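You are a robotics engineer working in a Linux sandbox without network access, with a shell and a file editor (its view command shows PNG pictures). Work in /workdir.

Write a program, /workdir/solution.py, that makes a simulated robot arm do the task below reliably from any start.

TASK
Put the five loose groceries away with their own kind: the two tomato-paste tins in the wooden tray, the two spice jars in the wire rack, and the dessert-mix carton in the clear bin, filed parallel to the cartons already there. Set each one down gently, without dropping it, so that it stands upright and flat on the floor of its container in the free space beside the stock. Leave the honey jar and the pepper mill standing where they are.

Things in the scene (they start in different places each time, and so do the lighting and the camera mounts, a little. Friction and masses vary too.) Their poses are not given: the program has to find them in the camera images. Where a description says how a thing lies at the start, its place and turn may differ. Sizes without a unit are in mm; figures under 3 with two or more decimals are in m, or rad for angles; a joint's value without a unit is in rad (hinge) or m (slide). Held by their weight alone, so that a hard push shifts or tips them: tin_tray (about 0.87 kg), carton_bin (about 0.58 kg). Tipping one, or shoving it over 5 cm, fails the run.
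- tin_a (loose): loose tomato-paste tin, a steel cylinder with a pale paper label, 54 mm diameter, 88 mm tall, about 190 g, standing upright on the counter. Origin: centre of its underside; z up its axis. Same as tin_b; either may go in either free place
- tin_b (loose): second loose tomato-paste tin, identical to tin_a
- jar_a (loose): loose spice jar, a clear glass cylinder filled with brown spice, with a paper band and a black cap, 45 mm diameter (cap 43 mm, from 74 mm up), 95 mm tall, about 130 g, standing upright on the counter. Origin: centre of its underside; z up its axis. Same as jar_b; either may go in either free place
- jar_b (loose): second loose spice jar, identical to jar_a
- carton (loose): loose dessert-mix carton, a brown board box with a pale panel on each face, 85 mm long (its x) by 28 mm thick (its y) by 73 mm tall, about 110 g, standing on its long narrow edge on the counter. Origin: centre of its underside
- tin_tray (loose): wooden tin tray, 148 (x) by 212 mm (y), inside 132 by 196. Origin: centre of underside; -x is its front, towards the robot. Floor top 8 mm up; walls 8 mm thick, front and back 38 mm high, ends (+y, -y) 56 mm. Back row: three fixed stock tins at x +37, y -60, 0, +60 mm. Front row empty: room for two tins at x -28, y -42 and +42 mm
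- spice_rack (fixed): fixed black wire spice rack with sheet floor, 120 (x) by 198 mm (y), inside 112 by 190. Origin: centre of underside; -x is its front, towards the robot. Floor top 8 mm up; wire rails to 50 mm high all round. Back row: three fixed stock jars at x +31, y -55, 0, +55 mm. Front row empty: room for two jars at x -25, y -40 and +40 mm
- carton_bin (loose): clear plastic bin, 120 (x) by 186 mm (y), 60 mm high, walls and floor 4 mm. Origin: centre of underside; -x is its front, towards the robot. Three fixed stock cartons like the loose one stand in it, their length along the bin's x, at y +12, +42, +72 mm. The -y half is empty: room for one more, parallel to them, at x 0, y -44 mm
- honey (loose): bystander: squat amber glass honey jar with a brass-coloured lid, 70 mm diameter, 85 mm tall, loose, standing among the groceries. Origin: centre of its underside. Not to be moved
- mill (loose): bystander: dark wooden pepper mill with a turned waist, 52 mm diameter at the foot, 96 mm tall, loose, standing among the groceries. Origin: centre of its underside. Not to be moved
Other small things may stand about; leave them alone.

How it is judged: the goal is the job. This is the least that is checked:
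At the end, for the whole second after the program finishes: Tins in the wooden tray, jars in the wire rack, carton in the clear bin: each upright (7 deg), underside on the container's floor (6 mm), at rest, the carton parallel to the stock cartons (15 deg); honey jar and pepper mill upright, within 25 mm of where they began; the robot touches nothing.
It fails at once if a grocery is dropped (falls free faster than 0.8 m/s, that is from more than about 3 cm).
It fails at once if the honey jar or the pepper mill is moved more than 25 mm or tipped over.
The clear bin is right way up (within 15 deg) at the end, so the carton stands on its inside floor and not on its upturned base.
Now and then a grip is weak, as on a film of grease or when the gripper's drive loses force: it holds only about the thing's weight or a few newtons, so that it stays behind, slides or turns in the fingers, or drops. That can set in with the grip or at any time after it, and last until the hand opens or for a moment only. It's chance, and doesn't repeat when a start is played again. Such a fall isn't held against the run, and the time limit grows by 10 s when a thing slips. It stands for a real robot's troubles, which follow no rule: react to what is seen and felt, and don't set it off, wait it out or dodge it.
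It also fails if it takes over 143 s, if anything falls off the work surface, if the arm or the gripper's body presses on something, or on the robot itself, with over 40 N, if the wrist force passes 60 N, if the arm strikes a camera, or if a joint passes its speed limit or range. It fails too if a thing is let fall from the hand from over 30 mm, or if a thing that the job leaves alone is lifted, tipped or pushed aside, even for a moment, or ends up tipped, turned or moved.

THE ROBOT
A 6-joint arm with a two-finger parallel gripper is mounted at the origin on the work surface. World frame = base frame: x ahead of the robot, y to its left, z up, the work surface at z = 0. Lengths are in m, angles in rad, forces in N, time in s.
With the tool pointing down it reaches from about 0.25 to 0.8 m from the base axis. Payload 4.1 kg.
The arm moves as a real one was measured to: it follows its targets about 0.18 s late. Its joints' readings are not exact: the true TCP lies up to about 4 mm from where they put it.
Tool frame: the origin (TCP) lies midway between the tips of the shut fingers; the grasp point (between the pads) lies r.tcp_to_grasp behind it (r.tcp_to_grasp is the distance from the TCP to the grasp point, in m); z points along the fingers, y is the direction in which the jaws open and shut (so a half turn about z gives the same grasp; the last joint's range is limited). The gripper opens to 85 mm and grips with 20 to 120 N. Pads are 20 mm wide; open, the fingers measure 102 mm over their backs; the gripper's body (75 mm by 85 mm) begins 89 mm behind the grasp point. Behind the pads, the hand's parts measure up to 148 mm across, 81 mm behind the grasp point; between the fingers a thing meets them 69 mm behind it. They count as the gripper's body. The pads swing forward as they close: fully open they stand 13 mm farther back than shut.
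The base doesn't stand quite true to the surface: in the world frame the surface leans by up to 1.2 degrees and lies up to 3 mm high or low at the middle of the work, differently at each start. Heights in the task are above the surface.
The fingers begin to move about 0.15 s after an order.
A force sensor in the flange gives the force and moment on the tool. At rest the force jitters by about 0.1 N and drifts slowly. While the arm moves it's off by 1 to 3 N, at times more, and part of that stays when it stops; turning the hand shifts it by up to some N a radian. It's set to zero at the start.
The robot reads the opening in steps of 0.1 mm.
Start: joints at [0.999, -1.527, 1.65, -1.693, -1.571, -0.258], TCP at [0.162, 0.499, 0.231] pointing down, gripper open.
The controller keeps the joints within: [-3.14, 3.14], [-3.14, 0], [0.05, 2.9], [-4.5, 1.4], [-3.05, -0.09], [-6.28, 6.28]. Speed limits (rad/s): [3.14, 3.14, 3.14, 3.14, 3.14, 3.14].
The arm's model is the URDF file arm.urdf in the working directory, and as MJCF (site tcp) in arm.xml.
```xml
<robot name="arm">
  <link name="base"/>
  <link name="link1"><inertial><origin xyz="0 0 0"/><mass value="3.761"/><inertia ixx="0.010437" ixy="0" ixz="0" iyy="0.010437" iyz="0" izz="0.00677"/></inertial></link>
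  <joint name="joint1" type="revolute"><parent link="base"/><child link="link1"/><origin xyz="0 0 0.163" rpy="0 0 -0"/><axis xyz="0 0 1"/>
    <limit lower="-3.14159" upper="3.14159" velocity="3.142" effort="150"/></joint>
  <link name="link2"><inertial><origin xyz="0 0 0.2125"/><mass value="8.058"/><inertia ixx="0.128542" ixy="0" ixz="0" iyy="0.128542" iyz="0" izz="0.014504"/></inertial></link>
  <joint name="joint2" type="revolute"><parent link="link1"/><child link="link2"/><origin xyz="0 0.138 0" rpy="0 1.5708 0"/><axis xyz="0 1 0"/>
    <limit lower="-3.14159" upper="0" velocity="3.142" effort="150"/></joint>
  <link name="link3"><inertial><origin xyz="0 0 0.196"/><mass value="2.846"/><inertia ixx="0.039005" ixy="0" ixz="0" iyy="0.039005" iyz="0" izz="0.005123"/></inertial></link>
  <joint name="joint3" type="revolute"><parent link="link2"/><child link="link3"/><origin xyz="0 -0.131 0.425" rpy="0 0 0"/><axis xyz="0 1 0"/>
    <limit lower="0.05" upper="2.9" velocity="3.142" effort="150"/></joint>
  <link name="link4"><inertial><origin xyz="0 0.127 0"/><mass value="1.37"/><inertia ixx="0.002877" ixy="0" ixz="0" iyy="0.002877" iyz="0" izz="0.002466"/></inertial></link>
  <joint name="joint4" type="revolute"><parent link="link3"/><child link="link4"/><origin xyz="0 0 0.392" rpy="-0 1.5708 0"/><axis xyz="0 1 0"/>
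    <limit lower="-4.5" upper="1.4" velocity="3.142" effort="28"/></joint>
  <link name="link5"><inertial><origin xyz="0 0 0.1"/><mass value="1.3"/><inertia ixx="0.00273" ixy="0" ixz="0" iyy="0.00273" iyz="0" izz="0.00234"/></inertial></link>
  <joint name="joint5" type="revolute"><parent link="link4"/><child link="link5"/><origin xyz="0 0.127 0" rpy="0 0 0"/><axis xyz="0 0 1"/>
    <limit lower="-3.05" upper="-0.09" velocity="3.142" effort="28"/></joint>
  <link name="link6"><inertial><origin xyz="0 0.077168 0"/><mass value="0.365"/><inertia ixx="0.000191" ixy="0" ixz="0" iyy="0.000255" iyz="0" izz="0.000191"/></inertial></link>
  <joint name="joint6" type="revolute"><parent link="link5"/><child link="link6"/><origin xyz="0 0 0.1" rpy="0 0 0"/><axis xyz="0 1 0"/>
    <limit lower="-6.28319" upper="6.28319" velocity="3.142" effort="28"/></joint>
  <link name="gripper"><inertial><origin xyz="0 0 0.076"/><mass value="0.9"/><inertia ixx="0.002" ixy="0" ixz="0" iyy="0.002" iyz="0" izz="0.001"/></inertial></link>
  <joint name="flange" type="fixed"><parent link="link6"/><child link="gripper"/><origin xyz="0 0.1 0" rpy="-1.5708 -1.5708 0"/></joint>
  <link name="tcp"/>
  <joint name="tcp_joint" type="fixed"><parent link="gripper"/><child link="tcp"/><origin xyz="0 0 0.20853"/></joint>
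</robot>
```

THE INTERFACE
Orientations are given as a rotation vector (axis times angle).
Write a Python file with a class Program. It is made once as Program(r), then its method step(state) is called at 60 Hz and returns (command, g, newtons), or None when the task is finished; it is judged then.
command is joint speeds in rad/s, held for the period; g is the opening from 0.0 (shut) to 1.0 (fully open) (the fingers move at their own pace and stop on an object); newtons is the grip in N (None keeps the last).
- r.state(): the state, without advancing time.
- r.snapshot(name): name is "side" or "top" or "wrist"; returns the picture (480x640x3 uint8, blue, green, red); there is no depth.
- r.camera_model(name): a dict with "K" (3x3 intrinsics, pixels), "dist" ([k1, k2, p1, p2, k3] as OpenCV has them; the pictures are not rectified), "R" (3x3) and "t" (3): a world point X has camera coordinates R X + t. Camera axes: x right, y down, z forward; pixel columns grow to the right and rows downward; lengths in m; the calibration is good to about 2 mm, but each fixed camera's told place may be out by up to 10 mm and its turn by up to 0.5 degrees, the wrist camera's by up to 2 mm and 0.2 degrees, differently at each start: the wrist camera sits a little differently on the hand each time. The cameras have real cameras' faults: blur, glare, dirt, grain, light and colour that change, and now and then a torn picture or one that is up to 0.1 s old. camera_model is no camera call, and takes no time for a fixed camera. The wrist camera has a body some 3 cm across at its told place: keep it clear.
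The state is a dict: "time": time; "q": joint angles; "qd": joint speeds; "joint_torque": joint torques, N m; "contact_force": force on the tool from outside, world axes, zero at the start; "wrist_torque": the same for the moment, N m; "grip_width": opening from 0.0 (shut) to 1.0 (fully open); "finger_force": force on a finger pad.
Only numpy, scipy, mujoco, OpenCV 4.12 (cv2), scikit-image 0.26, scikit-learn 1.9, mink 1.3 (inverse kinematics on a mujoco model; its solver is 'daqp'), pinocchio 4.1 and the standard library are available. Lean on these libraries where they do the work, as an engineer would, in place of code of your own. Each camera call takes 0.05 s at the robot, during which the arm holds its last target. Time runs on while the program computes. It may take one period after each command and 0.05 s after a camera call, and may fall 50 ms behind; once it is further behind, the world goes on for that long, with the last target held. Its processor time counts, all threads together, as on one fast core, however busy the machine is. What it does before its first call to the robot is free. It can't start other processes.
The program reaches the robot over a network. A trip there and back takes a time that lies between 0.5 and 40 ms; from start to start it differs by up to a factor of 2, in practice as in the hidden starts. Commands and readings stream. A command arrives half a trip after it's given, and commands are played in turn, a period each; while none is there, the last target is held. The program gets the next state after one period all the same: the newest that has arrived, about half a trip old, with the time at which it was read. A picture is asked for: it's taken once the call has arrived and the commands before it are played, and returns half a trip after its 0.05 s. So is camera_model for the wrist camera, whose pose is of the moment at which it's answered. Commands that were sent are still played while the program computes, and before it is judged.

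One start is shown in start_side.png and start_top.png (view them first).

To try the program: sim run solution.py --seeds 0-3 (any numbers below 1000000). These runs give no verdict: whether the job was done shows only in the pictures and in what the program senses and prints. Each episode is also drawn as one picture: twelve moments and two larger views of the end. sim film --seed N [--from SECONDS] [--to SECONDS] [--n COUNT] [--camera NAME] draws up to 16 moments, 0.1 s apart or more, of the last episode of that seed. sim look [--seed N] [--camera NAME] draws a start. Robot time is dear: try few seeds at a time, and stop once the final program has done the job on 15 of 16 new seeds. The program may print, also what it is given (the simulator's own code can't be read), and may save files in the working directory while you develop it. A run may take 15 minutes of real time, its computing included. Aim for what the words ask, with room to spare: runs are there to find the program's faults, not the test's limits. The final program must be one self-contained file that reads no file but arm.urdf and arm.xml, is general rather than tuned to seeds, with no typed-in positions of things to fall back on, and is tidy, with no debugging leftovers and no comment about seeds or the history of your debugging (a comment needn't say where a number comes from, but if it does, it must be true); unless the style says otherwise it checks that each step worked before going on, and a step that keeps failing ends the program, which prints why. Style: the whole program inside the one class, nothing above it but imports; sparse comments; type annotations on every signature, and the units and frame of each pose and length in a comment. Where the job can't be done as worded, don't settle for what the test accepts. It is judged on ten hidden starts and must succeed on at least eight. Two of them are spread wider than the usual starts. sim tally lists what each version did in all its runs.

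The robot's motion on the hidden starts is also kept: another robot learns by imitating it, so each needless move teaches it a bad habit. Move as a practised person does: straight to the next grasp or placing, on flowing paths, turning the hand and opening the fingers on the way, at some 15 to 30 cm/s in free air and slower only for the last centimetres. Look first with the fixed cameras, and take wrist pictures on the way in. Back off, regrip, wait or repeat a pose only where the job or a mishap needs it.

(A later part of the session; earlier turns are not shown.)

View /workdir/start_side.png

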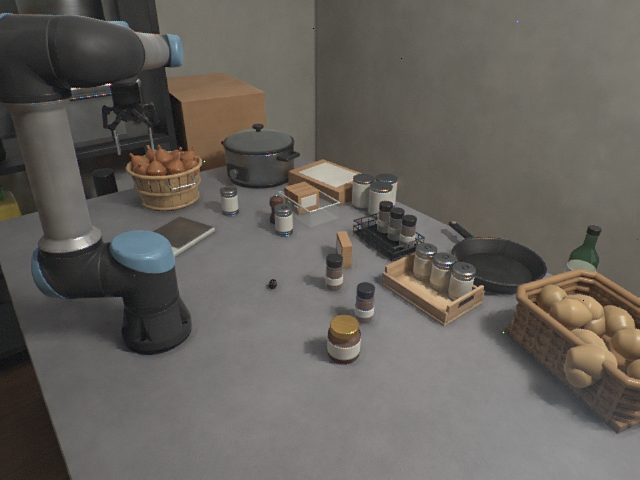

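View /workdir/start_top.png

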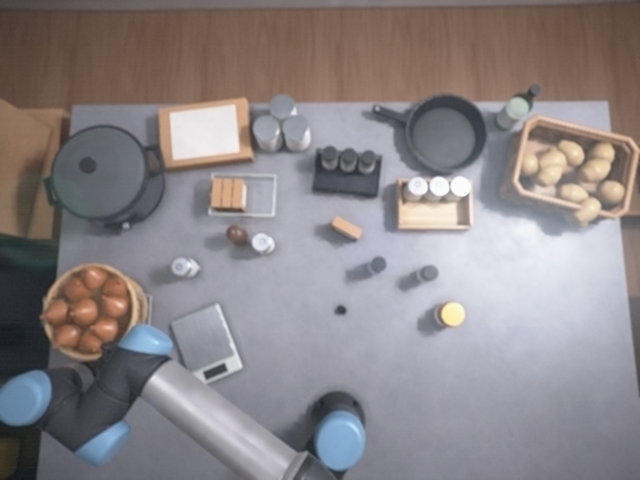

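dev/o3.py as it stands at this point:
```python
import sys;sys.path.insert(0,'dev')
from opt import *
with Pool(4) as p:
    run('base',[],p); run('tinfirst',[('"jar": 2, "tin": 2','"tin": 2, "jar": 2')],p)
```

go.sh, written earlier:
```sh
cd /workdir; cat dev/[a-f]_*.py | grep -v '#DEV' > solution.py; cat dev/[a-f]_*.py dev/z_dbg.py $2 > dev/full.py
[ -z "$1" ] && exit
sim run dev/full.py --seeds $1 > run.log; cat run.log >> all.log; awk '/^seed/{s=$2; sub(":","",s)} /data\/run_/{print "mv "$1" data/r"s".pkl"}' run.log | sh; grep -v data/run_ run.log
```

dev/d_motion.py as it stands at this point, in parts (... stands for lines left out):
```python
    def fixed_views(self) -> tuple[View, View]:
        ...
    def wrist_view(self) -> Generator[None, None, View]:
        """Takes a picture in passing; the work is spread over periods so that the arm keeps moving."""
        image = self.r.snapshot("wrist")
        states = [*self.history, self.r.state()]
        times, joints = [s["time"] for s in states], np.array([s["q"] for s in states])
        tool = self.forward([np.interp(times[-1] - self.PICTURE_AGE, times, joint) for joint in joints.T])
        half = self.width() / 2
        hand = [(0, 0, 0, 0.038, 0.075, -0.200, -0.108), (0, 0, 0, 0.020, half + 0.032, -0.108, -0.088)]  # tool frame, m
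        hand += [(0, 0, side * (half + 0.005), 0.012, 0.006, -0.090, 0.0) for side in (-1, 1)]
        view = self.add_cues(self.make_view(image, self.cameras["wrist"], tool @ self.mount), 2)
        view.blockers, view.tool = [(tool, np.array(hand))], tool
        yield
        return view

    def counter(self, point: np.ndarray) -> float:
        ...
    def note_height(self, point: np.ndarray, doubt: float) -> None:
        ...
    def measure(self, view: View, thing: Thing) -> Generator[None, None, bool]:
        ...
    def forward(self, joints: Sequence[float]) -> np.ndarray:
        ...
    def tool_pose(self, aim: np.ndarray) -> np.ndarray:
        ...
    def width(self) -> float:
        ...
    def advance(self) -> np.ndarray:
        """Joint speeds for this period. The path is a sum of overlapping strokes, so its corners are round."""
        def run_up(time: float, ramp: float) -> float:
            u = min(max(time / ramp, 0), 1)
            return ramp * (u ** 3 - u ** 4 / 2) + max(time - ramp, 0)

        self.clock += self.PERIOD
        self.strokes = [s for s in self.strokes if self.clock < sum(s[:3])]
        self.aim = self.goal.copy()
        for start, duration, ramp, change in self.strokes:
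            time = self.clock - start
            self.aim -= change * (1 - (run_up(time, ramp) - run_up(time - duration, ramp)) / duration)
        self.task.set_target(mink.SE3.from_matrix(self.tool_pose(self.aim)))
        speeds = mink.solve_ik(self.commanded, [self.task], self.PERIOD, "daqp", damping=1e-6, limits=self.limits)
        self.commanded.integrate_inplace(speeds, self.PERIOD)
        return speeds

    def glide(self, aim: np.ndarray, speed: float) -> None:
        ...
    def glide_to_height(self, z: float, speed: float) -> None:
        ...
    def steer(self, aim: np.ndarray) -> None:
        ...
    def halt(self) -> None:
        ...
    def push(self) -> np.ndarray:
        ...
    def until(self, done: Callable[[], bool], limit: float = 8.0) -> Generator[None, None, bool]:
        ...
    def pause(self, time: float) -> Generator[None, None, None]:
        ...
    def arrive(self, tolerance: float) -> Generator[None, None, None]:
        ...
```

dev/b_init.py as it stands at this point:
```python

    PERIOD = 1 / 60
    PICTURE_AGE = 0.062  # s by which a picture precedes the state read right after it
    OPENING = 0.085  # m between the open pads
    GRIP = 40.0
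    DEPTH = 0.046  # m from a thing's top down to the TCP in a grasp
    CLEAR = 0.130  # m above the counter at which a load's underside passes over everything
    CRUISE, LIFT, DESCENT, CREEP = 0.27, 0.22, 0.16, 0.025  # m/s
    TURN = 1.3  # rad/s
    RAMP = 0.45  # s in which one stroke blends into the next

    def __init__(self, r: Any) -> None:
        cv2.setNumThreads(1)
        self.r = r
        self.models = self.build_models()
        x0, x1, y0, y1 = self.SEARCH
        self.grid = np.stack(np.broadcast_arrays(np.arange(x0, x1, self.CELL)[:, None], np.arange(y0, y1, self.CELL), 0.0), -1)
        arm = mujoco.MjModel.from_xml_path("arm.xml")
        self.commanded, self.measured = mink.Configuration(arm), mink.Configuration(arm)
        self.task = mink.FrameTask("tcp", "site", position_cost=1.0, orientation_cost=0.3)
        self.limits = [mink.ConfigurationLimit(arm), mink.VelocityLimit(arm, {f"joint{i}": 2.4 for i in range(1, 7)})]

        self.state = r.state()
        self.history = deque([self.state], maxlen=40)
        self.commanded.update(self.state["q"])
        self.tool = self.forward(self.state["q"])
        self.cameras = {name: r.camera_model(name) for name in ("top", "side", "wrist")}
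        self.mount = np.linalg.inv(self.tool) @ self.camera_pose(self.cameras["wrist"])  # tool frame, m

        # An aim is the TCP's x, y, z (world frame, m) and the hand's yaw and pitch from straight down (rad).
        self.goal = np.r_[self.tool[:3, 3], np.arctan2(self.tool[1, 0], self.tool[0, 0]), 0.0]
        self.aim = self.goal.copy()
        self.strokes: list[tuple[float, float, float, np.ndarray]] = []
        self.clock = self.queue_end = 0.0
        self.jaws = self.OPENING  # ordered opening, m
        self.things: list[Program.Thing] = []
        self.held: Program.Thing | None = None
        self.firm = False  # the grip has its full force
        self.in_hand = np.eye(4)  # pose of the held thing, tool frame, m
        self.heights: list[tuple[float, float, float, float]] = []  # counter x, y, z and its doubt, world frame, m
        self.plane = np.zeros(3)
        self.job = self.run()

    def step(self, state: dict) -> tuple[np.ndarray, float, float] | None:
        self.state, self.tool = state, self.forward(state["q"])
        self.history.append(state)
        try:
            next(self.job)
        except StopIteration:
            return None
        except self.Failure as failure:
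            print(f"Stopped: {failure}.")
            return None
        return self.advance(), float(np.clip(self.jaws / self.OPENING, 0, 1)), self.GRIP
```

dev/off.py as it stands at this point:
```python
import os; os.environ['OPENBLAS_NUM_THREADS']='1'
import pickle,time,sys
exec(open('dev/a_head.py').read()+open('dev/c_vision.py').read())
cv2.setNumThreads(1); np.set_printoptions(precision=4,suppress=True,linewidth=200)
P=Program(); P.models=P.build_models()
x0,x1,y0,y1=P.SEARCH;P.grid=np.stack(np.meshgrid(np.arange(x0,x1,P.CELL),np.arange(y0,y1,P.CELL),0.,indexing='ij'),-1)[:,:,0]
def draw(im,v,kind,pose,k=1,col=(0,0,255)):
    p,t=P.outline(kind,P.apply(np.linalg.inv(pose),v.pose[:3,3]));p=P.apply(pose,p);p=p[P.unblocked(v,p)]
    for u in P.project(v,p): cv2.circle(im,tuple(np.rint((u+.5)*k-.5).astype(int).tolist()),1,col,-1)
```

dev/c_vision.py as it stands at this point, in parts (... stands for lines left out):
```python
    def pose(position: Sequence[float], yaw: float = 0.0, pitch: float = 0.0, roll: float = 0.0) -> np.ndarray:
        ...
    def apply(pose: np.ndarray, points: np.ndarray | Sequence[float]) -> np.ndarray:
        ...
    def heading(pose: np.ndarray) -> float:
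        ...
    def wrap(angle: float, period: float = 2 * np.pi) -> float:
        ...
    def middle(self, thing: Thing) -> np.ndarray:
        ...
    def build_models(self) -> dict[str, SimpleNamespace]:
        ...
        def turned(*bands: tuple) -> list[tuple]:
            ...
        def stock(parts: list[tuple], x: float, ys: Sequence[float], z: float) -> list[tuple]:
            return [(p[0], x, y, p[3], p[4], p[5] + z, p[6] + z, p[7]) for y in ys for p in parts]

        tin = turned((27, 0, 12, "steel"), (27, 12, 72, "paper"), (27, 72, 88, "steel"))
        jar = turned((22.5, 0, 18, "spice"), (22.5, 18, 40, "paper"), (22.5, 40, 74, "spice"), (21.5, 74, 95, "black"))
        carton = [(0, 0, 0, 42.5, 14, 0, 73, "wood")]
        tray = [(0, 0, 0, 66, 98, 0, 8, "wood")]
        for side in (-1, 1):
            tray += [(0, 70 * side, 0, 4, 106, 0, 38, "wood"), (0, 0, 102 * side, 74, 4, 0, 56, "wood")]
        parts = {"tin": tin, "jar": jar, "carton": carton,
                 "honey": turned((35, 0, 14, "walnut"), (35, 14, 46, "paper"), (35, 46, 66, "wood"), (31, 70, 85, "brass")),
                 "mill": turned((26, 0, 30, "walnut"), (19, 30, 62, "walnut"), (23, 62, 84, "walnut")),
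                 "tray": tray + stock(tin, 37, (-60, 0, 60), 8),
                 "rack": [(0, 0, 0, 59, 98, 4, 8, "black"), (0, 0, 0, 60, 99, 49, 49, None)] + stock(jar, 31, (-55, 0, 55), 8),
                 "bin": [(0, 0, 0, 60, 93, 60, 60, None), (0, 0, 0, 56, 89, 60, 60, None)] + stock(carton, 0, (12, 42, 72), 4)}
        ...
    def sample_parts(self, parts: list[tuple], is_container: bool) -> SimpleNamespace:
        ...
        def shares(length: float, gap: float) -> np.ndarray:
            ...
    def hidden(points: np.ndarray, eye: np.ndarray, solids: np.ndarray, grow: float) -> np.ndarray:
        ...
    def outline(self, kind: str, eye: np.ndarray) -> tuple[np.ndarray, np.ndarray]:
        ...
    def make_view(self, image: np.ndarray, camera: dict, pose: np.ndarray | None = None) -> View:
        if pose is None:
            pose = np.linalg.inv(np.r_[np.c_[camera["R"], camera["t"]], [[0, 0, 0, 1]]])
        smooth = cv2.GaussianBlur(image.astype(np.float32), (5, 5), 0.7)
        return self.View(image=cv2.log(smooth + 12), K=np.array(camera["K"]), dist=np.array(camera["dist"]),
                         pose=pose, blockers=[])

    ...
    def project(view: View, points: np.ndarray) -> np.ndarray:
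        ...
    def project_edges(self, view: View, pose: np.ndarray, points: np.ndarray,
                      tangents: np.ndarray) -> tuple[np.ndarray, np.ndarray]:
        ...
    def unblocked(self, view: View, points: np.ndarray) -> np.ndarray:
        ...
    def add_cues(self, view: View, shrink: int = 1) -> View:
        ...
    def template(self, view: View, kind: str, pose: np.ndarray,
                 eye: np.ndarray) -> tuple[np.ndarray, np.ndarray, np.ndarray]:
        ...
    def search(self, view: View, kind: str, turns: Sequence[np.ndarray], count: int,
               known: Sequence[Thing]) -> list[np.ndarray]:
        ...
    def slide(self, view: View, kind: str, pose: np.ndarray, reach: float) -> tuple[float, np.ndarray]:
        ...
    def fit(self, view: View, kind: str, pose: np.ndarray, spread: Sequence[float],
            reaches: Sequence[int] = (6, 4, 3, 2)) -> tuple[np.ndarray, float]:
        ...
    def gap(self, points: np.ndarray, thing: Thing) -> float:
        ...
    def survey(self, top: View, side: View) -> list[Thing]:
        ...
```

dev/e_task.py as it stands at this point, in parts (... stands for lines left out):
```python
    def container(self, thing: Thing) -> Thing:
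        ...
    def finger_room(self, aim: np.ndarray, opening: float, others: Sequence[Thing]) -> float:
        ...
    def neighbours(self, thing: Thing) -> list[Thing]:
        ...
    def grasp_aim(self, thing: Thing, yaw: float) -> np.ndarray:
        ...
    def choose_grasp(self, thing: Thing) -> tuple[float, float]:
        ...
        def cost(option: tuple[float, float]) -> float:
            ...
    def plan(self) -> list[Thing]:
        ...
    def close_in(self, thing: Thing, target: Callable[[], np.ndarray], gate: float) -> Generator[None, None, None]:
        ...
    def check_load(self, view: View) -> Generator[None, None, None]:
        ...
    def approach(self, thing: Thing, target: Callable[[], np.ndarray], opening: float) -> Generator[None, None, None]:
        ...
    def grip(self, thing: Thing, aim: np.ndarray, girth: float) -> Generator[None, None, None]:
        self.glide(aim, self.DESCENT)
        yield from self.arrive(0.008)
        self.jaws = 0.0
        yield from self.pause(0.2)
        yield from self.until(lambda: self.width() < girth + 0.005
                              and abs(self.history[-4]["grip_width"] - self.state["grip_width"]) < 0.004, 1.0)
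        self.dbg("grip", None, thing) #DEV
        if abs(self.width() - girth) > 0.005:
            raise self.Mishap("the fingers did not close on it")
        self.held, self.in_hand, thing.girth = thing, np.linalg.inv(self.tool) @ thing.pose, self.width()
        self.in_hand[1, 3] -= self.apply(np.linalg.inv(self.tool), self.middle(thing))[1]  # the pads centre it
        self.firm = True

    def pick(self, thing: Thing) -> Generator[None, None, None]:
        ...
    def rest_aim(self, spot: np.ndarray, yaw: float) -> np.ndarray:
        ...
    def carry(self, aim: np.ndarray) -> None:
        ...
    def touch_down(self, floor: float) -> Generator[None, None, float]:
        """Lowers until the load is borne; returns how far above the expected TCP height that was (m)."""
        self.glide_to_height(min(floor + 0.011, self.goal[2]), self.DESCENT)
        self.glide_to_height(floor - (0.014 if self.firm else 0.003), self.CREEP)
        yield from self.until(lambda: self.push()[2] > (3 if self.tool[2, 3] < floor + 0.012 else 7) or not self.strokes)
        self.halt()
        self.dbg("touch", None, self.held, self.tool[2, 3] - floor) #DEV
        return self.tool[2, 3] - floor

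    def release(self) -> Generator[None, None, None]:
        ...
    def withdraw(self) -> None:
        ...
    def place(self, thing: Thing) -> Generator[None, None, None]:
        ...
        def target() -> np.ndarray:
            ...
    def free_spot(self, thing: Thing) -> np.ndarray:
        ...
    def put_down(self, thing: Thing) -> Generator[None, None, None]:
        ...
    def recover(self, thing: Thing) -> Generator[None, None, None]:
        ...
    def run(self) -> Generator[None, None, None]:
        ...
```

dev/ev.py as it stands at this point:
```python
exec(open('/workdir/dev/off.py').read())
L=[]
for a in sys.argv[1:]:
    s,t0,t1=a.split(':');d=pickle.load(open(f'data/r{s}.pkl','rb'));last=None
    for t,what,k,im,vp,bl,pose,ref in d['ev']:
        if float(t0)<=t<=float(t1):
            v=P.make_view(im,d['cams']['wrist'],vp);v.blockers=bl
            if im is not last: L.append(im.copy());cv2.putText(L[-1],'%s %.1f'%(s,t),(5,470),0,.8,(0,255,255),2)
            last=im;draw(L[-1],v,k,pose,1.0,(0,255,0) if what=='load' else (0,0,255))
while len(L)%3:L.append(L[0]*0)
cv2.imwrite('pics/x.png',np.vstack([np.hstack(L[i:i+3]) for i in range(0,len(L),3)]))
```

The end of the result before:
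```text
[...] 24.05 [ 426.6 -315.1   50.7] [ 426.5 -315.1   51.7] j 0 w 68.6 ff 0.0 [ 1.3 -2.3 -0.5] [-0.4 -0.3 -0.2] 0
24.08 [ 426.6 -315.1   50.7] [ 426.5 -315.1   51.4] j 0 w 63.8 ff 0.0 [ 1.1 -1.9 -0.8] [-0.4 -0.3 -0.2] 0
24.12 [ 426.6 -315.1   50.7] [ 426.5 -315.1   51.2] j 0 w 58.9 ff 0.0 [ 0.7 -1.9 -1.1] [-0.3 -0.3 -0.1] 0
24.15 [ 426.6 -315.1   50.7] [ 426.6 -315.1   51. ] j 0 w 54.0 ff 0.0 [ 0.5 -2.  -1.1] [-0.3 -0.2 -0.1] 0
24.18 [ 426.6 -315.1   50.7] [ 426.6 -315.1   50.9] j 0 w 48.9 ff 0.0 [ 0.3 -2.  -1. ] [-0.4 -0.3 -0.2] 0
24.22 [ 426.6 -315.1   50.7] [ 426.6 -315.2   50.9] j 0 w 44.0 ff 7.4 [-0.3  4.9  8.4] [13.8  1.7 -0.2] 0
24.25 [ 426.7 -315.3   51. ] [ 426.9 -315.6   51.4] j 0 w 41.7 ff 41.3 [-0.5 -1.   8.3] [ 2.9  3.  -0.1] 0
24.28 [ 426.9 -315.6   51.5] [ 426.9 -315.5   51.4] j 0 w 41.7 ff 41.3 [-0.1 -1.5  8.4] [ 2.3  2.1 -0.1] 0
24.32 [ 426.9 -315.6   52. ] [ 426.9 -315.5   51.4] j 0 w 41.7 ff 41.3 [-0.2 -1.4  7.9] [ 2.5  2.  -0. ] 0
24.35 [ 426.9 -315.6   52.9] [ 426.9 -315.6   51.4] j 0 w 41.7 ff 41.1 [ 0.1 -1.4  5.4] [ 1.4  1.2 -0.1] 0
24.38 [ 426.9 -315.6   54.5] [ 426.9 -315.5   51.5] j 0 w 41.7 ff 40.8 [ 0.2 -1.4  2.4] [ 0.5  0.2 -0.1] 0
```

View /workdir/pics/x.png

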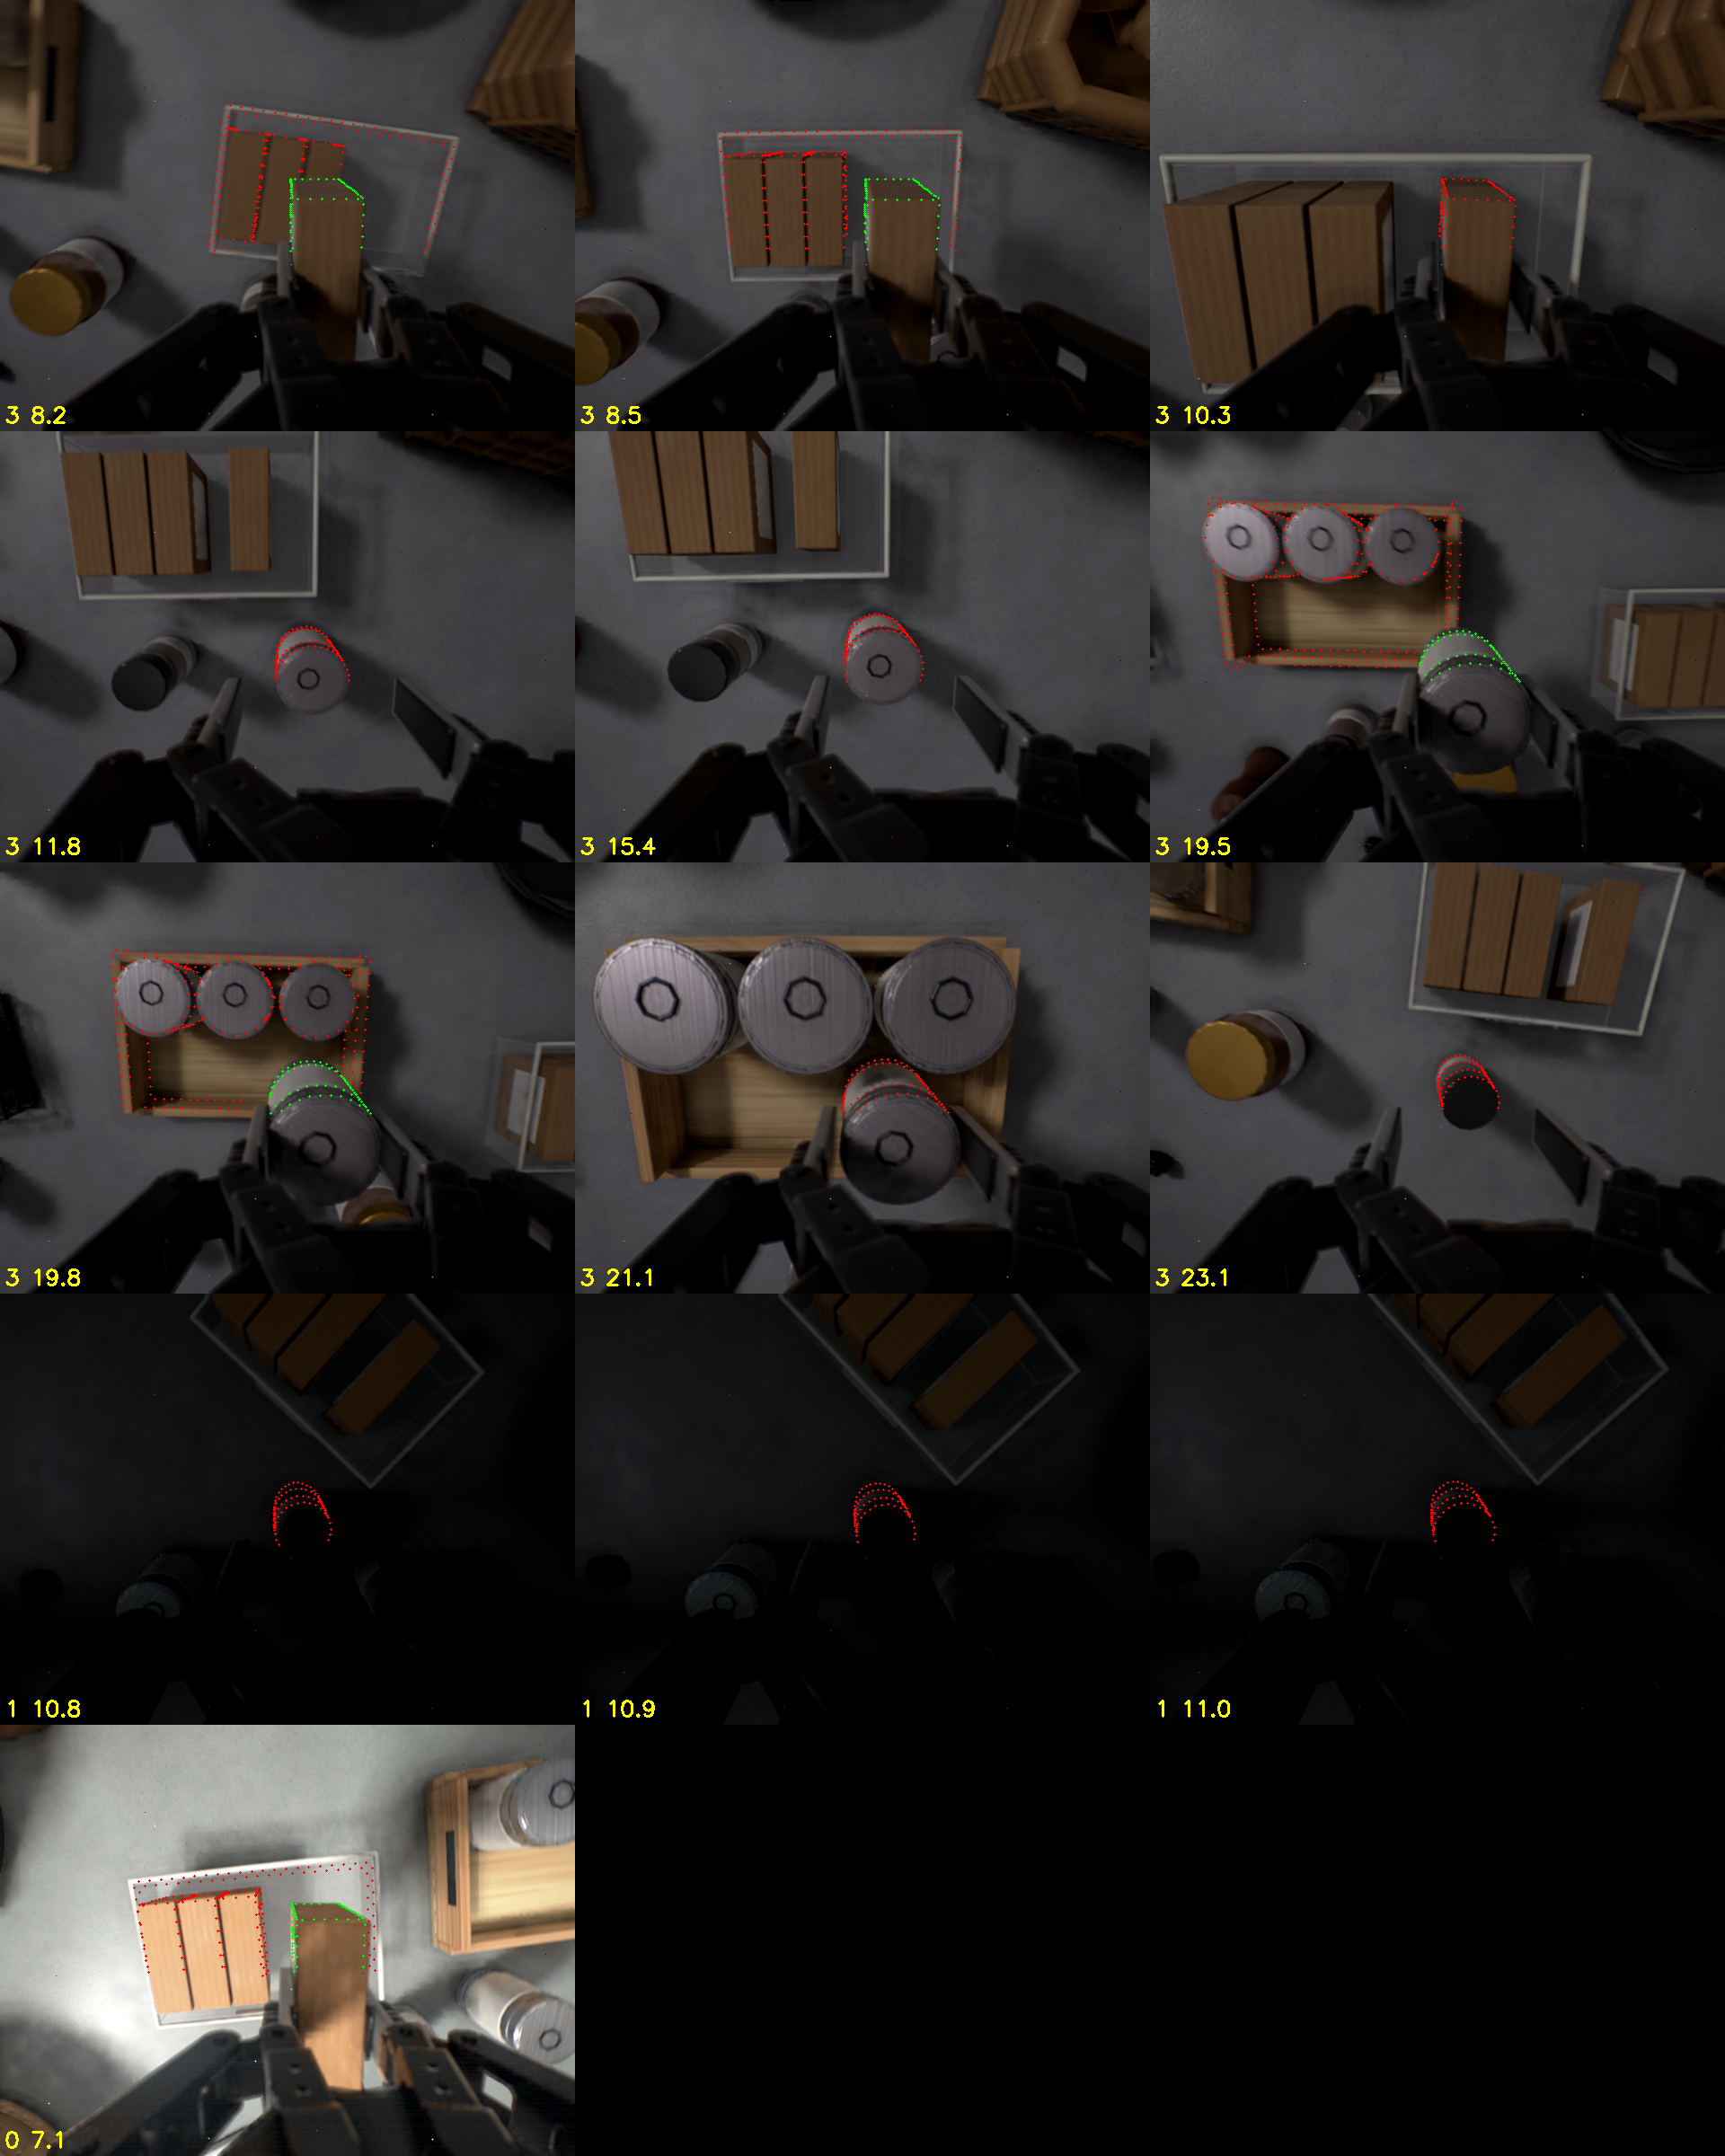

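```bash
cd /workdir; python3 - <<'E'
s=open('dev/d_motion.py').read()
i=s.index("        half = self.width() / 2");j=s.index("        view = self.add_cues")
s=s[:i]+'''        half, hand = self.width() / 2, [(0, 0, 0, 0.030, 0.075, -0.200, -0.135)]  # solids, tool frame, m
        for side in (-1, 1):
            hand += [(0, 0, side * (half + 0.005), 0.011, 0.005, -0.100, 0.0),
                     (0, 0, side * (half + 0.014), 0.018, 0.020, -0.135, -0.098)]
'''+s[j:]
s=s.replace('''        self.aim = self.goal.copy()
        for''','''        previous, self.aim = self.aim, self.goal.copy()
        for''')
s=s.replace("        self.task.set_target(mink.SE3.from_matrix(self.tool_pose(self.aim)))","""        self.task.set_target(mink.SE3.from_matrix(self.tool_pose(self.aim + self.LEAD * rate)))""")
s=s.replace("previous, self.aim = self.aim, self.goal.copy()","self.aim, rate = self.goal.copy(), np.zeros(5)")
s=s.replace('''            time = self.clock - start
            self.aim -= change * (1 - (run_up(time, ramp) - run_up(time - duration, ramp)) / duration)
''','''            before, now = ((run_up(t - start, ramp) - run_up(t - start - duration, ramp)) / duration
                           for t in (self.clock - self.PERIOD, self.clock))
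            self.aim -= change * (1 - now)
            if ramp > self.LEAD:
                rate += change * (now - before) / self.PERIOD
''')
open('dev/d_motion.py','w').write(s)
s=open('dev/b_init.py').read().replace("GRIP = 40.0","GRIP = 30.0").replace("0.16, 0.025","0.16, 0.014").replace("    RAMP =","    LEAD = 0.08  # s of the arm's lag that the commands make up for\n    RAMP =")
open('dev/b_init.py','w').write(s)
s=open('dev/c_vision.py').read().replace("cv2.log(smooth + 12)","cv2.log(smooth + float(2 + 0.09 * np.median(image[::8, ::8])))")
open('dev/c_vision.py','w').write(s)
s=open('dev/e_task.py').read()
i=s.index("        self.jaws = 0.0\n");j=s.index('        self.dbg("grip"')
s=s[:i]+'''        while self.jaws > girth - 0.007:  # slowly at the last, since the pads swing down as they close
            self.jaws -= self.PERIOD * (0.15 if self.jaws > girth + 0.004 else 0.05)
            yield
        self.jaws = 0.0
        yield from self.pause(0.2)
'''+s[j:]
s=s.replace("abs(self.width() - girth) > 0.005","abs(self.width() + 0.002 - girth) > 0.005").replace("floor + 0.011","floor + 0.007").replace("(3 if self.tool[2, 3] < floor + 0.012 else 7)","(2.5 if self.tool[2, 3] < floor + 0.010 else 7)").replace("self.arrive(0.008)","self.arrive(0.010)")
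open('dev/e_task.py','w').write(s)
E
cat > dev/t6.py <<'E'
exec(open('/workdir/dev/off.py').read())
L=[]
def rect(im,v,pose,z):
    y,x=np.meshgrid(np.arange(.12,-.12,-.0004),np.arange(.09,-.09,-.0004))
    o=cv2.remap(im,P.project(v,P.apply(pose,np.stack([x,y,z+0*x],-1).reshape(-1,3))).reshape(*x.shape,2).astype('f'),None,cv2.INTER_CUBIC);return o
full=P.models['bin'];P.models['bin']=P.sample_parts('bin',[(0,0,y,42.5,14,4,77,'wood') for y in(12,42,72)])
for s in (0,1,3):
    d=pickle.load(open(f'data/r{s}.pkl','rb'));pb=[e for e in d['ev'] if e[2]=='bin'][-1]
    for t,what,k,im,vp,bl,pose,ref in [pb]:
        v=P.make_view(im,d['cams']['wrist'],vp);v.blockers=bl[1:]
        p=pb[6].copy();p[2,3]-=.004
        p,sup=P.fit(v,'bin',p,(.005,.005,.01,0,0,.05));print(s,p[:3,3],pb[6][:3,3],sup)
        o=rect(im,v,p,.06).astype('f').mean(2)
        a=o[55:105,200:500].mean(1);g=np.diff(a);print(' x rim',90-.4*(55.5+g.argmax()),90-.4*(55.5+g.argmin()))
        a=o[110:200,510:560].mean(0);g=np.diff(a);print(' y rim',120-.4*(510.5+g.argmax()),120-.4*(510.5+g.argmin()))
        a=o[90:112,45:90].mean(0);g=np.diff(a);print(' y rim',120-.4*(45.5+g.argmax()),120-.4*(45.5+g.argmin()))
E
python3 dev/t6.py
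```

```text
0 [0.5217 0.3213 0.0089] [0.5214 0.3224 0.0057] 0.8648648648648649
 x rim 63.4 59.0
 y rim -89.4 -90.60000000000002
 y rim 97.0 93.4
1 [ 0.6669 -0.0638  0.0007] [ 0.6682 -0.0629  0.0048] 0.8053691275167785
 x rim 62.2 58.2
 y rim -92.20000000000002 -94.60000000000002
 y rim 95.0 91.4
3 [ 0.5491 -0.3585  0.0007] [ 0.5503 -0.3591  0.0026] 0.8523489932885906
 x rim 61.4 58.2
 y rim -91.0 -94.60000000000002
 y rim 95.4 92.2
```

```bash
cd /workdir; python3 - <<'E'
s=open('dev/c_vision.py').read()
s=s.replace("(0, 0, 0, 60, 93, 60, 60, None), (0, 0, 0, 56, 89, 60, 60, None)] + stock","(0, 0, 0, 61.7, 94.7, 60, 60, None), (0, 0, 0, 58.3, 91.3, 60, 60, None)]\n                 + stock")
open('dev/c_vision.py','w').write(s)
E
python3 dev/o3.py 2>&1 | head -1; time sh dev/go.sh 1-4
```

```text
base        bin 0.24 0.27 0.36 | mill 0.11 0.15 0.32 | carton 0.10 0.21 0.38 | jar 0.06 0.09 0.25 | tin 0.05 0.12 0.22 | []
seed 1: ran (42.26 s, 1.17 s of it while the program computed)
  peaks (forces smoothed over 0.04 s; joint_speed as a share of its limit): {'wrist_N': 13.27, 'joint_speed': 0.48}
  printed:
    3.65 measure carton [ 7.  -5.6  1.8] [ 0.   0.  -0.2] z 1.8 sc 0.47 sup 0.70
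    3.98 measure carton [ 2.  -2.2  1.2] [0.  0.  0.3] z 2.1 sc 0.69 sup 0.76
    5.43 grip carton w 26.9 ff 29.4  [-0.8  0.3  4.2] [-0.2  1.   1.2]
    7.38 load carton [-2.6 -1.2 -4.1] [-0.9  1.   1.1] z 124.6 sc 0.00 sup 0.71
    7.42 measure bin [-4.9 -0.9  1.2] [0. 0. 0.] z 1.9 sc 0.66 sup 0.78
    8.80 touch carton w 26.9 ff 30.2 -2.10367719225904 [1.1 0.7 4.6] [0.6 0.4 1.4]
    9.11 measure carton [-0.5  1.5  1.9] [-0.   0.   0.6] z 5.3 sc 0.73 sup 0.89
    10.60 measure jar [ 6.8 -0.2  0.8] [0. 0. 0.] z 2.2 sc 0.31 sup 0.66
    10.71 measure jar [-1.4 -0.4 -0.4] [0. 0. 0.] z 2.0 sc 0.37 sup 0.70
    11.91 grip jar w 42.7 ff 30.1  [-0.6  0.1  5.6] [ 3.2 -2.   2. ]
    13.64 load jar [-3.3  2.2  8.5] [-2.9  1.7 -0. ] z 142.7 sc 0.00 sup 0.65
    13.68 measure rack [ 0.5 -6.3 -2.7] [ 0.   0.  -0.1] z 0.0 sc 0.48 sup 0.47
    13.78 load jar [-3.3  2.4  8. ] [-2.6  1.8 -0. ] z 129.7 sc 0.00 sup 0.62
    13.82 measure rack [-0.1  0.8  0.1] [0.  0.  0.2] z 1.5 sc 0.38 sup 0.57
    14.88 touch jar w 42.6 ff 31.3 2.227613781905412 [0.  0.9 4.9] [4.3 1.3 1.7]
    15.19 measure jar [-1.4  2.5  2.6] [ 0. -0. -0.] z 14.3 sc 0.31 sup 0.69
    16.42 measure tin [ 1.  -0.6  4.8] [0. 0. 0.] z 5.5 sc 0.54 sup 0.77
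    17.68 grip tin w 52.5 ff 30.7  [-0.4  0.2  5.6] [ 1.8 -2.5  2. ]
    20.92 load tin [-1.9  1.6  1.5] [ 0.2  1.1 -0. ] z 141.0 sc 0.00 sup 0.84
    20.95 measure tray [-1.  -3.9  1.2] [0. 0. 1.] z 2.6 sc 0.41 sup 0.75
    21.15 load tin [-1.1  1.8  6.1] [-0.2  1.3 -0.1] z 142.1 sc 0.00 sup 0.80
    21.18 measure tray [ 0.1 -0.1 -0.3] [0. 0. 0.] z 1.6 sc 0.50 sup 0.69
    22.63 touch tin w 52.5 ff 32.5 -2.4336399778082245 [-0.2 -0.1  4. ] [ 2.  -1.6  2.1]
    22.94 measure tin [-1.1  1.1 -2.9] [-0. -0.  0.] z 4.5 sc 0.21 sup 0.71
    24.12 measure jar [-6.1 -6.7 -0.8] [0. 0. 0.] z 1.0 sc 0.66 sup 0.57
    24.40 measure jar [-1.7 -0.8  0.1] [0. 0. 0.] z 1.9 sc 0.59 sup 0.54
    25.60 grip jar w 42.7 ff 30.3  [-0.5  0.2  5.2] [ 2.1 -1.4  2.2]
    28.42 load jar [0.7 1.7 3.8] [ 0.1  1.5 -0. ] z 135.9 sc 0.00 sup 0.55
    28.45 measure rack [0.6 0.1 1.2] [ 0.   0.  -1.1] z 2.6 sc 0.36 sup 0.47
    29.70 touch jar w 42.7 ff 31.4 -0.5090887604228753 [-0.2  0.5  4.5] [ 2.1 -1.3  2.2]
    30.01 measure jar [ 4.9  3.4 -1.7] [ 0. -0. -0.] z 8.4 sc 0.27 sup 0.41
    30.0 s, jar: it does not stand in its place
    30.83 measure jar [2.8 3.7 0.4] [ 0.  0. -0.] z 3.0 sc 0.42 sup 0.57
    32.43 grip jar w 43.0 ff 30.5  [-0.4  0.   4.8] [ 2.1 -1.4  2.2]
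    32.52 load jar [-2.3  2.2 -0.4] [ 0.3  2.4 -0. ] z 2.2 sc 0.00 sup 0.51
    32.55 measure rack [-2.  -1.2 -0.1] [0.  0.  0.8] z 2.6 sc 0.25 sup 0.51
    32.57 touch jar w 43.0 ff 30.5 -8.06763882906538 [-0.3 -0.   4.6] [ 2.1 -1.4  2.2]
    32.88 measure jar [1.3 3.3 0.6] [ 0. -0.  0.] z 3.1 sc 0.26 sup 0.47
    34.33 measure tin [2.7 0.7 5.2] [0. 0. 0.] z 7.3 sc 0.51 sup 0.68
    35.58 grip tin w 52.5 ff 30.4  [-0.8  0.1  7. ] [ 1.  -1.4  2.3]
    38.42 load tin [-0.1  0.3  3.5] [-0.8  1.  -0. ] z 137.1 sc 0.00 sup 0.80
    38.45 measure tray [ 0.1 -0.8 -0.9] [0.  0.  0.3] z 0.9 sc 0.46 sup 0.64
    39.73 touch tin w 52.3 ff 32.4 -0.9477364934871446 [ 0.1 -0.1  3.6] [ 0.8 -1.8  2.3]
    40.04 measure tin [0.8 1.6 3.1] [-0. -0.  0.] z 11.9 sc 0.27 sup 0.72
seed 2: ran (36.31 s, 1.12 s of it while the program computed)
  peaks (forces smoothed over 0.04 s; joint_speed as a share of its limit): {'wrist_N': 14.89, 'joint_speed': 0.26}
  printed:
    2.98 measure tin [-17.6  -1.8   4.5] [0. 0. 0.] z 4.5 sc 0.67 sup 0.54
    3.27 measure tin [2.7 0.8 0.4] [0. 0. 0.] z 1.8 sc 0.61 sup 0.67
    4.67 grip tin w 52.6 ff 30.0  [-0.8 -0.4  9.8] [-1.2  2.1  0.8]
    6.21 load tin [1.1 1.2 5.8] [ 0.4  0.3 -0. ] z 138.9 sc 0.00 sup 0.77
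    6.24 measure tray [1.9 0.1 4.5] [ 0.   0.  -1.5] z 5.8 sc 0.49 sup 0.72
    7.53 touch tin w 52.5 ff 32.9 -1.1275343236167579 [-0.9 -0.6  5.4] [1.1 6.  2. ]
    7.83 measure tin [ 1.2 -0.1  3.8] [-0. -0.  0.] z 14.3 sc 0.30 sup 0.71
    9.37 measure jar [ 6.1  5.8 -1.9] [0. 0. 0.] z 0.4 sc 0.66 sup 0.83
    9.48 measure jar [0.8 0.1 0.6] [0. 0. 0.] z 3.5 sc 0.71 sup 0.84
    10.68 grip jar w 42.7 ff 30.1  [-0.6 -0.   5.9] [1.3 7.8 2.6]
    12.87 load jar [-0.1 -1.3 -2.5] [-0.6 -0.9  0. ] z 135.5 sc 0.00 sup 0.67
    12.90 measure rack [12.4  5.4 -1.5] [0.  0.  0.7] z -2.0 sc 0.43 sup 0.66
    13.12 load jar [ 0.3 -0.5 -2.2] [-0.1 -1.   0. ] z 131.0 sc 0.00 sup 0.68
    13.15 measure rack [-0.3 -1.6 -1.9] [ 0.   0.  -0.6] z -3.3 sc 0.43 sup 0.68
    14.40 touch jar w 42.6 ff 31.4 0.30280182387111554 [-0.8  0.5  5. ] [ 1.1 11.   1.9]
    14.72 measure jar [-0.4  0.6 -0.3] [-0. -0.  0.] z 5.8 sc 0.30 sup 0.54
    16.00 measure jar [ 4.6  0.9 -0.4] [0. 0. 0.] z -1.4 sc 0.69 sup 0.68
    17.22 grip jar w 42.6 ff 29.8  [-0.2  0.8  7.2] [ 1.  10.   2.1]
    18.87 load jar [-2.   1.3 10.5] [-0.9  3.7 -0. ] z 140.2 sc 0.00 sup 0.57
    18.90 measure rack [-0.1 -2.2 -1.6] [0.  0.  0.1] z -3.8 sc 0.37 sup 0.65
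    20.05 touch jar w 42.6 ff 31.5 1.0992007071742167 [-1.   0.2  4.7] [ 0.7 11.   1.9]
    20.37 measure jar [-3.3  0.1  0.4] [-0. -0.  0.] z 7.4 sc 0.37 sup 0.77
    21.72 measure carton [-2.2 -2.   0.6] [0.  0.  0.3] z -1.3 sc 1.05 sup 0.90
    23.07 grip carton w 26.8 ff 29.4  [-0.3  1.   4.3] [-0.2  9.6  2.2]
    25.50 load carton [-1.   0.4 -3.2] [ 0.1 -0.3 -1. ] z 132.0 sc 0.00 sup 0.67
    25.53 measure bin [-8.7 -5.2  2. ] [0.  0.  0.7] z 3.3 sc 0.89 sup 0.75
    25.68 load carton [-1.1  0.3 -2.4] [ 0.1 -0.2 -0.5] z 130.8 sc 0.00 sup 0.72
    25.72 measure bin [ 0.4 -0.5  2. ] [ 0.   0.  -0.2] z 3.9 sc 0.83 sup 0.82
    26.92 touch carton w 26.8 ff 30.3 1.7362632469512806 [-0.5  0.   5.3] [3.7 9.9 2.5]
    27.23 measure carton [-1.  -0.8 -0.1] [-0.   0.   0.3] z 8.0 sc 0.72 sup 0.81
    28.84 measure tin [ 3.3 -0.9  3.2] [0. 0. 0.] z 4.3 sc 0.78 sup 0.76
    30.11 grip tin w 52.5 ff 30.2  [-1.2  0.2  8.6] [7.6 9.8 2.9]
    32.75 load tin [-0.3  0.8  2.4] [ 0.1  0.  -0. ] z 138.2 sc 0.00 sup 0.60
    32.78 measure tray [ 1.  -1.6  0.9] [0.  0.  0.2] z 4.6 sc 0.65 sup 0.77
    33.80 touch tin w 52.3 ff 32.5 2.8171775253457225 [ 0.3 -0.4  4.8] [7.7 9.3 2.7]
    34.11 measure tin [-0.6  0.1  0.1] [0. 0. 0.] z 16.4 sc 0.35 sup 0.67
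seed 3: ran (39.99 s, 1.43 s of it while the program computed)
  peaks (forces smoothed over 0.04 s; joint_speed as a share of its limit): {'wrist_N': 28.63, 'joint_speed': 0.38}
  printed:
    2.98 measure carton [-2.   8.4 -6.2] [0.  0.  2.9] z -6.2 sc 0.45 sup 0.87
    3.19 measure carton [ 1.2 -0.6 -3.4] [0.  0.  0.2] z -7.9 sc 0.72 sup 0.77
    4.81 grip carton w 27.1 ff 29.9  [-0.7  0.   2.9] [ 3.  -9.1 -2.3]
    8.47 load carton [ 0.6 -0.   8.3] [ 1.  -0.2  0.6] z 142.8 sc 0.00 sup 0.91
    8.51 measure bin [ 7.1 -2.2  0.7] [0.  0.  0.5] z 1.5 sc 0.71 sup 0.78
    8.78 load carton [0.6 0.1 9. ] [ 0.9 -0.2  0.8] z 136.2 sc 0.00 sup 0.88
    8.81 measure bin [ 0.1 -0.5  0. ] [0.  0.  0.1] z 1.4 sc 0.87 sup 0.89
    10.54 touch carton w 27.1 ff 30.4 -7.213782811274057 [-2.3  1.   5.7] [ 3.  -9.5 -2.1]
    10.86 measure carton [-0.9 -0.9  1.5] [-0.   0.  -0.3] z -0.3 sc 0.69 sup 0.72
    12.26 measure tin [-2.4  2.9  0.5] [0. 0. 0.] z 2.5 sc 0.80 sup 0.80
    13.51 grip tin w 52.2 ff 30.9  [0.5 0.2 5.2] [ 2.7 -8.7 -2.4]
    15.89 load tin [-0.8  0.6 -0.3] [-0.   0.1 -0. ] z 136.0 sc 0.00 sup 0.64
    15.93 measure tray [-1.2  1.7  4.2] [ 0.   0.  -1.2] z 2.3 sc 0.44 sup 0.65
    16.18 load tin [ 0.2  0.2 -0.6] [-0.3 -0.5 -0. ] z 129.2 sc 0.00 sup 0.74
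    16.21 measure tray [-0.1 -1.8  3.3] [ 0.   0.  -0.3] z 2.5 sc 0.55 sup 0.67
    17.06 touch tin w 52.2 ff 34.2 6.46312353941654 [-2.4  0.8 15.7] [10.  -6.9 -1.3]
    17.38 measure tin [ 0.7 -0.1 -0.6] [ 0. -0.  0.] z 13.8 sc 0.43 sup 0.78
    19.31 measure jar [ 0.8  1.9 -3.5] [0. 0. 0.] z -3.4 sc 0.70 sup 0.76
    20.51 grip jar w 42.6 ff 29.9  [-0.2  0.   5.9] [12.8 -6.2 -1. ]
    23.57 load jar [-0.7  0.8 -1.3] [0.8 0.4 0. ] z 135.3 sc 0.00 sup 0.46
    23.61 measure rack [-0.4 -2.1  4. ] [ 0.   0.  -0.5] z 2.3 sc 0.43 sup 0.65
    23.82 load jar [ 1.6 -0.2 -1. ] [-0.  -1.1 -0. ] z 130.9 sc 0.00 sup 0.69
    23.86 measure rack [-1.   1.7  1.1] [0.  0.  0.2] z 0.7 sc 0.45 sup 0.67
    24.73 touch jar w 42.5 ff 32.5 6.9273695515682725 [-1.7 -1.8 12.1] [16.3 -4.  -0.5]
    25.04 measure jar [2.4 0.3 1.4] [ 0. -0. -0.] z 16.1 sc 0.27 sup 0.65
    26.14 measure tin [-1.2 -0.3  5.4] [0. 0. 0.] z 3.2 sc 0.62 sup 0.78
    27.39 grip tin w 52.5 ff 31.0  [-0.8 -0.2  5.3] [17.7 -2.6 -0.1]
    29.47 load tin [3.5 1.2 7. ] [ 0.4 -0.8 -0. ] z 138.1 sc 0.00 sup 0.74
    29.50 measure tray [-0.6  1.6  1.5] [ 0.   0.  -0.2] z 1.4 sc 0.53 sup 0.72
    30.87 touch tin w 52.5 ff 32.7 -2.295656429314029 [-2.   0.4  6.2] [17.5 -2.6 -0.2]
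    31.18 measure tin [3.5 0.9 3.3] [-0.  0. -0.] z 10.9 sc 0.23 sup 0.63
    32.45 measure jar [ 1.1 -1.  -0.9] [0. 0. 0.] z -1.6 sc 0.61 sup 0.76
    33.65 grip jar w 42.7 ff 29.9  [-0.2  0.   6.4] [18.4 -2.5 -0. ]
    36.02 load jar [ 1.4 -0.4  0.4] [ 0.2 -1.6  0. ] z 132.5 sc 0.00 sup 0.63
    36.06 measure rack [-0.2 -1.8  1.2] [0.  0.  0.4] z 1.0 sc 0.47 sup 0.76
    37.02 touch jar w 42.6 ff 31.4 3.621022218401243 [-0.1 -0.5  6.5] [18.4 -2.5 -0. ]
    37.33 measure jar [-2.  -3.2 -0.5] [-0. -0.  0.] z 12.2 sc 0.16 sup 0.53
    37.4 s, jar: it does not stand in its place
    38.12 measure jar [-1.7 -1.6  5.6] [ 0.  0. -0.] z 6.0 sc 0.19 sup 0.67
    38.23 measure jar [3.  2.1 3.8] [ 0.  0. -0.] z 4.2 sc 0.20 sup 0.59
    38.34 measure jar [2.7 2.  1.9] [ 0.  0. -0.] z 2.3 sc 0.20 sup 0.58
    38.45 measure jar [3.  2.1 1.9] [ 0.  0. -0.] z 2.4 sc 0.20 sup 0.57
    38.56 measure jar [2.8 2.1 2. ] [ 0.  0. -0.] z 2.4 sc 0.20 sup 0.59
    38.6 s, jar: the wrist camera did not find the jar
    Stopped: x.
seed 4: ran (23.18 s, 1.12 s of it while the program computed)
  peaks (forces smoothed over 0.04 s; joint_speed as a share of its limit): {'wrist_N': 9.63, 'joint_speed': 0.25}
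  printed:
    2.87 measure tin [1.2 3.  7.1] [0. 0. 0.] z 7.1 sc 0.75 sup 0.69
    3.13 measure tin [ 3.1 -1.7  4.7] [0. 0. 0.] z 7.3 sc 0.52 sup 0.73
    4.55 grip tin w 52.5 ff 31.2  [-0.   0.2  4.3] [-1.2  6.3  1.6]
    6.04 load tin [ 0.8  0.2 -1.1] [ 0.7 -0.7  0. ] z 133.2 sc 0.00 sup 0.77
    6.08 measure tray [1.4 2.6 0.5] [0.  0.  0.6] z 2.9 sc 0.61 sup 0.65
    7.31 touch tin w 52.3 ff 32.4 -0.32490118492534137 [ 0.1 -0.3  3.9] [-1.6  5.7  1.5]
    7.62 measure tin [1.7 0.4 1.4] [ 0.  0. -0.] z 12.4 sc 0.19 sup 0.74
    7.6 s, tin: it does not stand in its place
    8.49 measure tin [0.5 0.6 6.6] [ 0.  0. -0.] z 10.1 sc 0.21 sup 0.74
    10.07 grip tin w 52.6 ff 31.5  [-0.1  0.1  2.7] [-1.2  7.3  1.7]
    10.16 load tin [ 0.5 -0.1  8. ] [-0.8  1.1 -0. ] z 12.4 sc 0.00 sup 0.74
    10.19 measure tray [ 1.3 -0.9 -1.4] [0.  0.  0.2] z 1.9 sc 0.52 sup 0.78
    10.21 touch tin w 52.6 ff 31.5 -6.950623925739419 [-0.  -0.   2.6] [-2.   6.3  1.4]
    10.53 measure tin [1.  0.1 0.7] [ 0. -0.  0.] z 5.1 sc 0.18 sup 0.75
    10.5 s, tin: it does not stand in its place
    11.40 measure tin [0.2 0.6 4.5] [0. 0. 0.] z 8.2 sc 0.22 sup 0.74
    12.98 grip tin w 52.6 ff 31.5  [-0.  -0.   2.9] [-1.9  7.   1.5]
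    13.07 load tin [ 0.8 -0.1  4.8] [-0.6  0.6 -0. ] z 8.9 sc 0.00 sup 0.71
    13.10 measure tray [-0.2 -0.6 -1.5] [0. 0. 0.] z 1.9 sc 0.57 sup 0.74
    13.12 touch tin w 52.6 ff 31.5 -7.218607489099818 [-0.  -0.1  2.7] [-2.5  6.5  1.3]
    13.43 measure tin [-1.9  0.9  0.8] [ 0.  0. -0.] z 4.9 sc 0.20 sup 0.58
    13.4 s, tin: it does not stand in its place
    14.31 measure tin [-0.6  0.7  3.1] [ 0.  0. -0.] z 6.8 sc 0.22 sup 0.70
    15.89 grip tin w 52.6 ff 31.4  [-0.1 -0.   3.2] [-2.5  6.9  1.4]
    15.97 load tin [ 1.7 -0.1  5. ] [ 0.1 -0.6  0. ] z 8.9 sc 0.00 sup 0.78
    16.01 measure tray [-0.4 -0.4 -1.5] [ 0.  0. -0.] z 1.8 sc 0.58 sup 0.71
    18.51 touch tin w 52.3 ff 40.5 -4.645698484560527 [-0.5 -0.4  2.8] [-2.9  6.5  1.2]
    18.82 measure tin [ 0.4 -1.3  0.9] [-0.  0. -0.] z 7.4 sc 0.20 sup 0.64
    18.8 s, tin: it does not stand in its place
    19.71 measure tin [2.7 0.5 7.6] [ 0.  0. -0.] z 11.1 sc 0.23 sup 0.77
    21.29 grip tin w 52.6 ff 31.5  [-0.6 -0.1  3.3] [-3.   7.4  1.3]
    21.37 load tin [ 0.7 -0.1  7.9] [-0.7  0.8 -0. ] z 11.8 sc 0.00 sup 0.72
    21.40 measure tray [-0.1 -0.6 -1.3] [0. 0. 0.] z 1.9 sc 0.58 sup 0.79
    21.42 touch tin w 52.6 ff 31.5 -7.406732709934555 [-0.4 -0.1  3. ] [-3.3  7.1  1.2]
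    21.73 measure tin [28.8 26.6  4.3] [ 0.  0. -0.] z 8.1 sc 0.21 sup 0.08
    21.8 s, tin: it does not stand in its place
    Stopped: a tin could not be put away.
seed 1 drawn, picture: /workdir/pics/film_46_1.png
seed 2 drawn, picture: /workdir/pics/film_46_2.png
seed 3 drawn, picture: /workdir/pics/film_46_3.png
seed 4 drawn, picture: /workdir/pics/film_46_4.png
4 run

real	2m49.275s
user	0m0.072s
sys	0m0.053s
```

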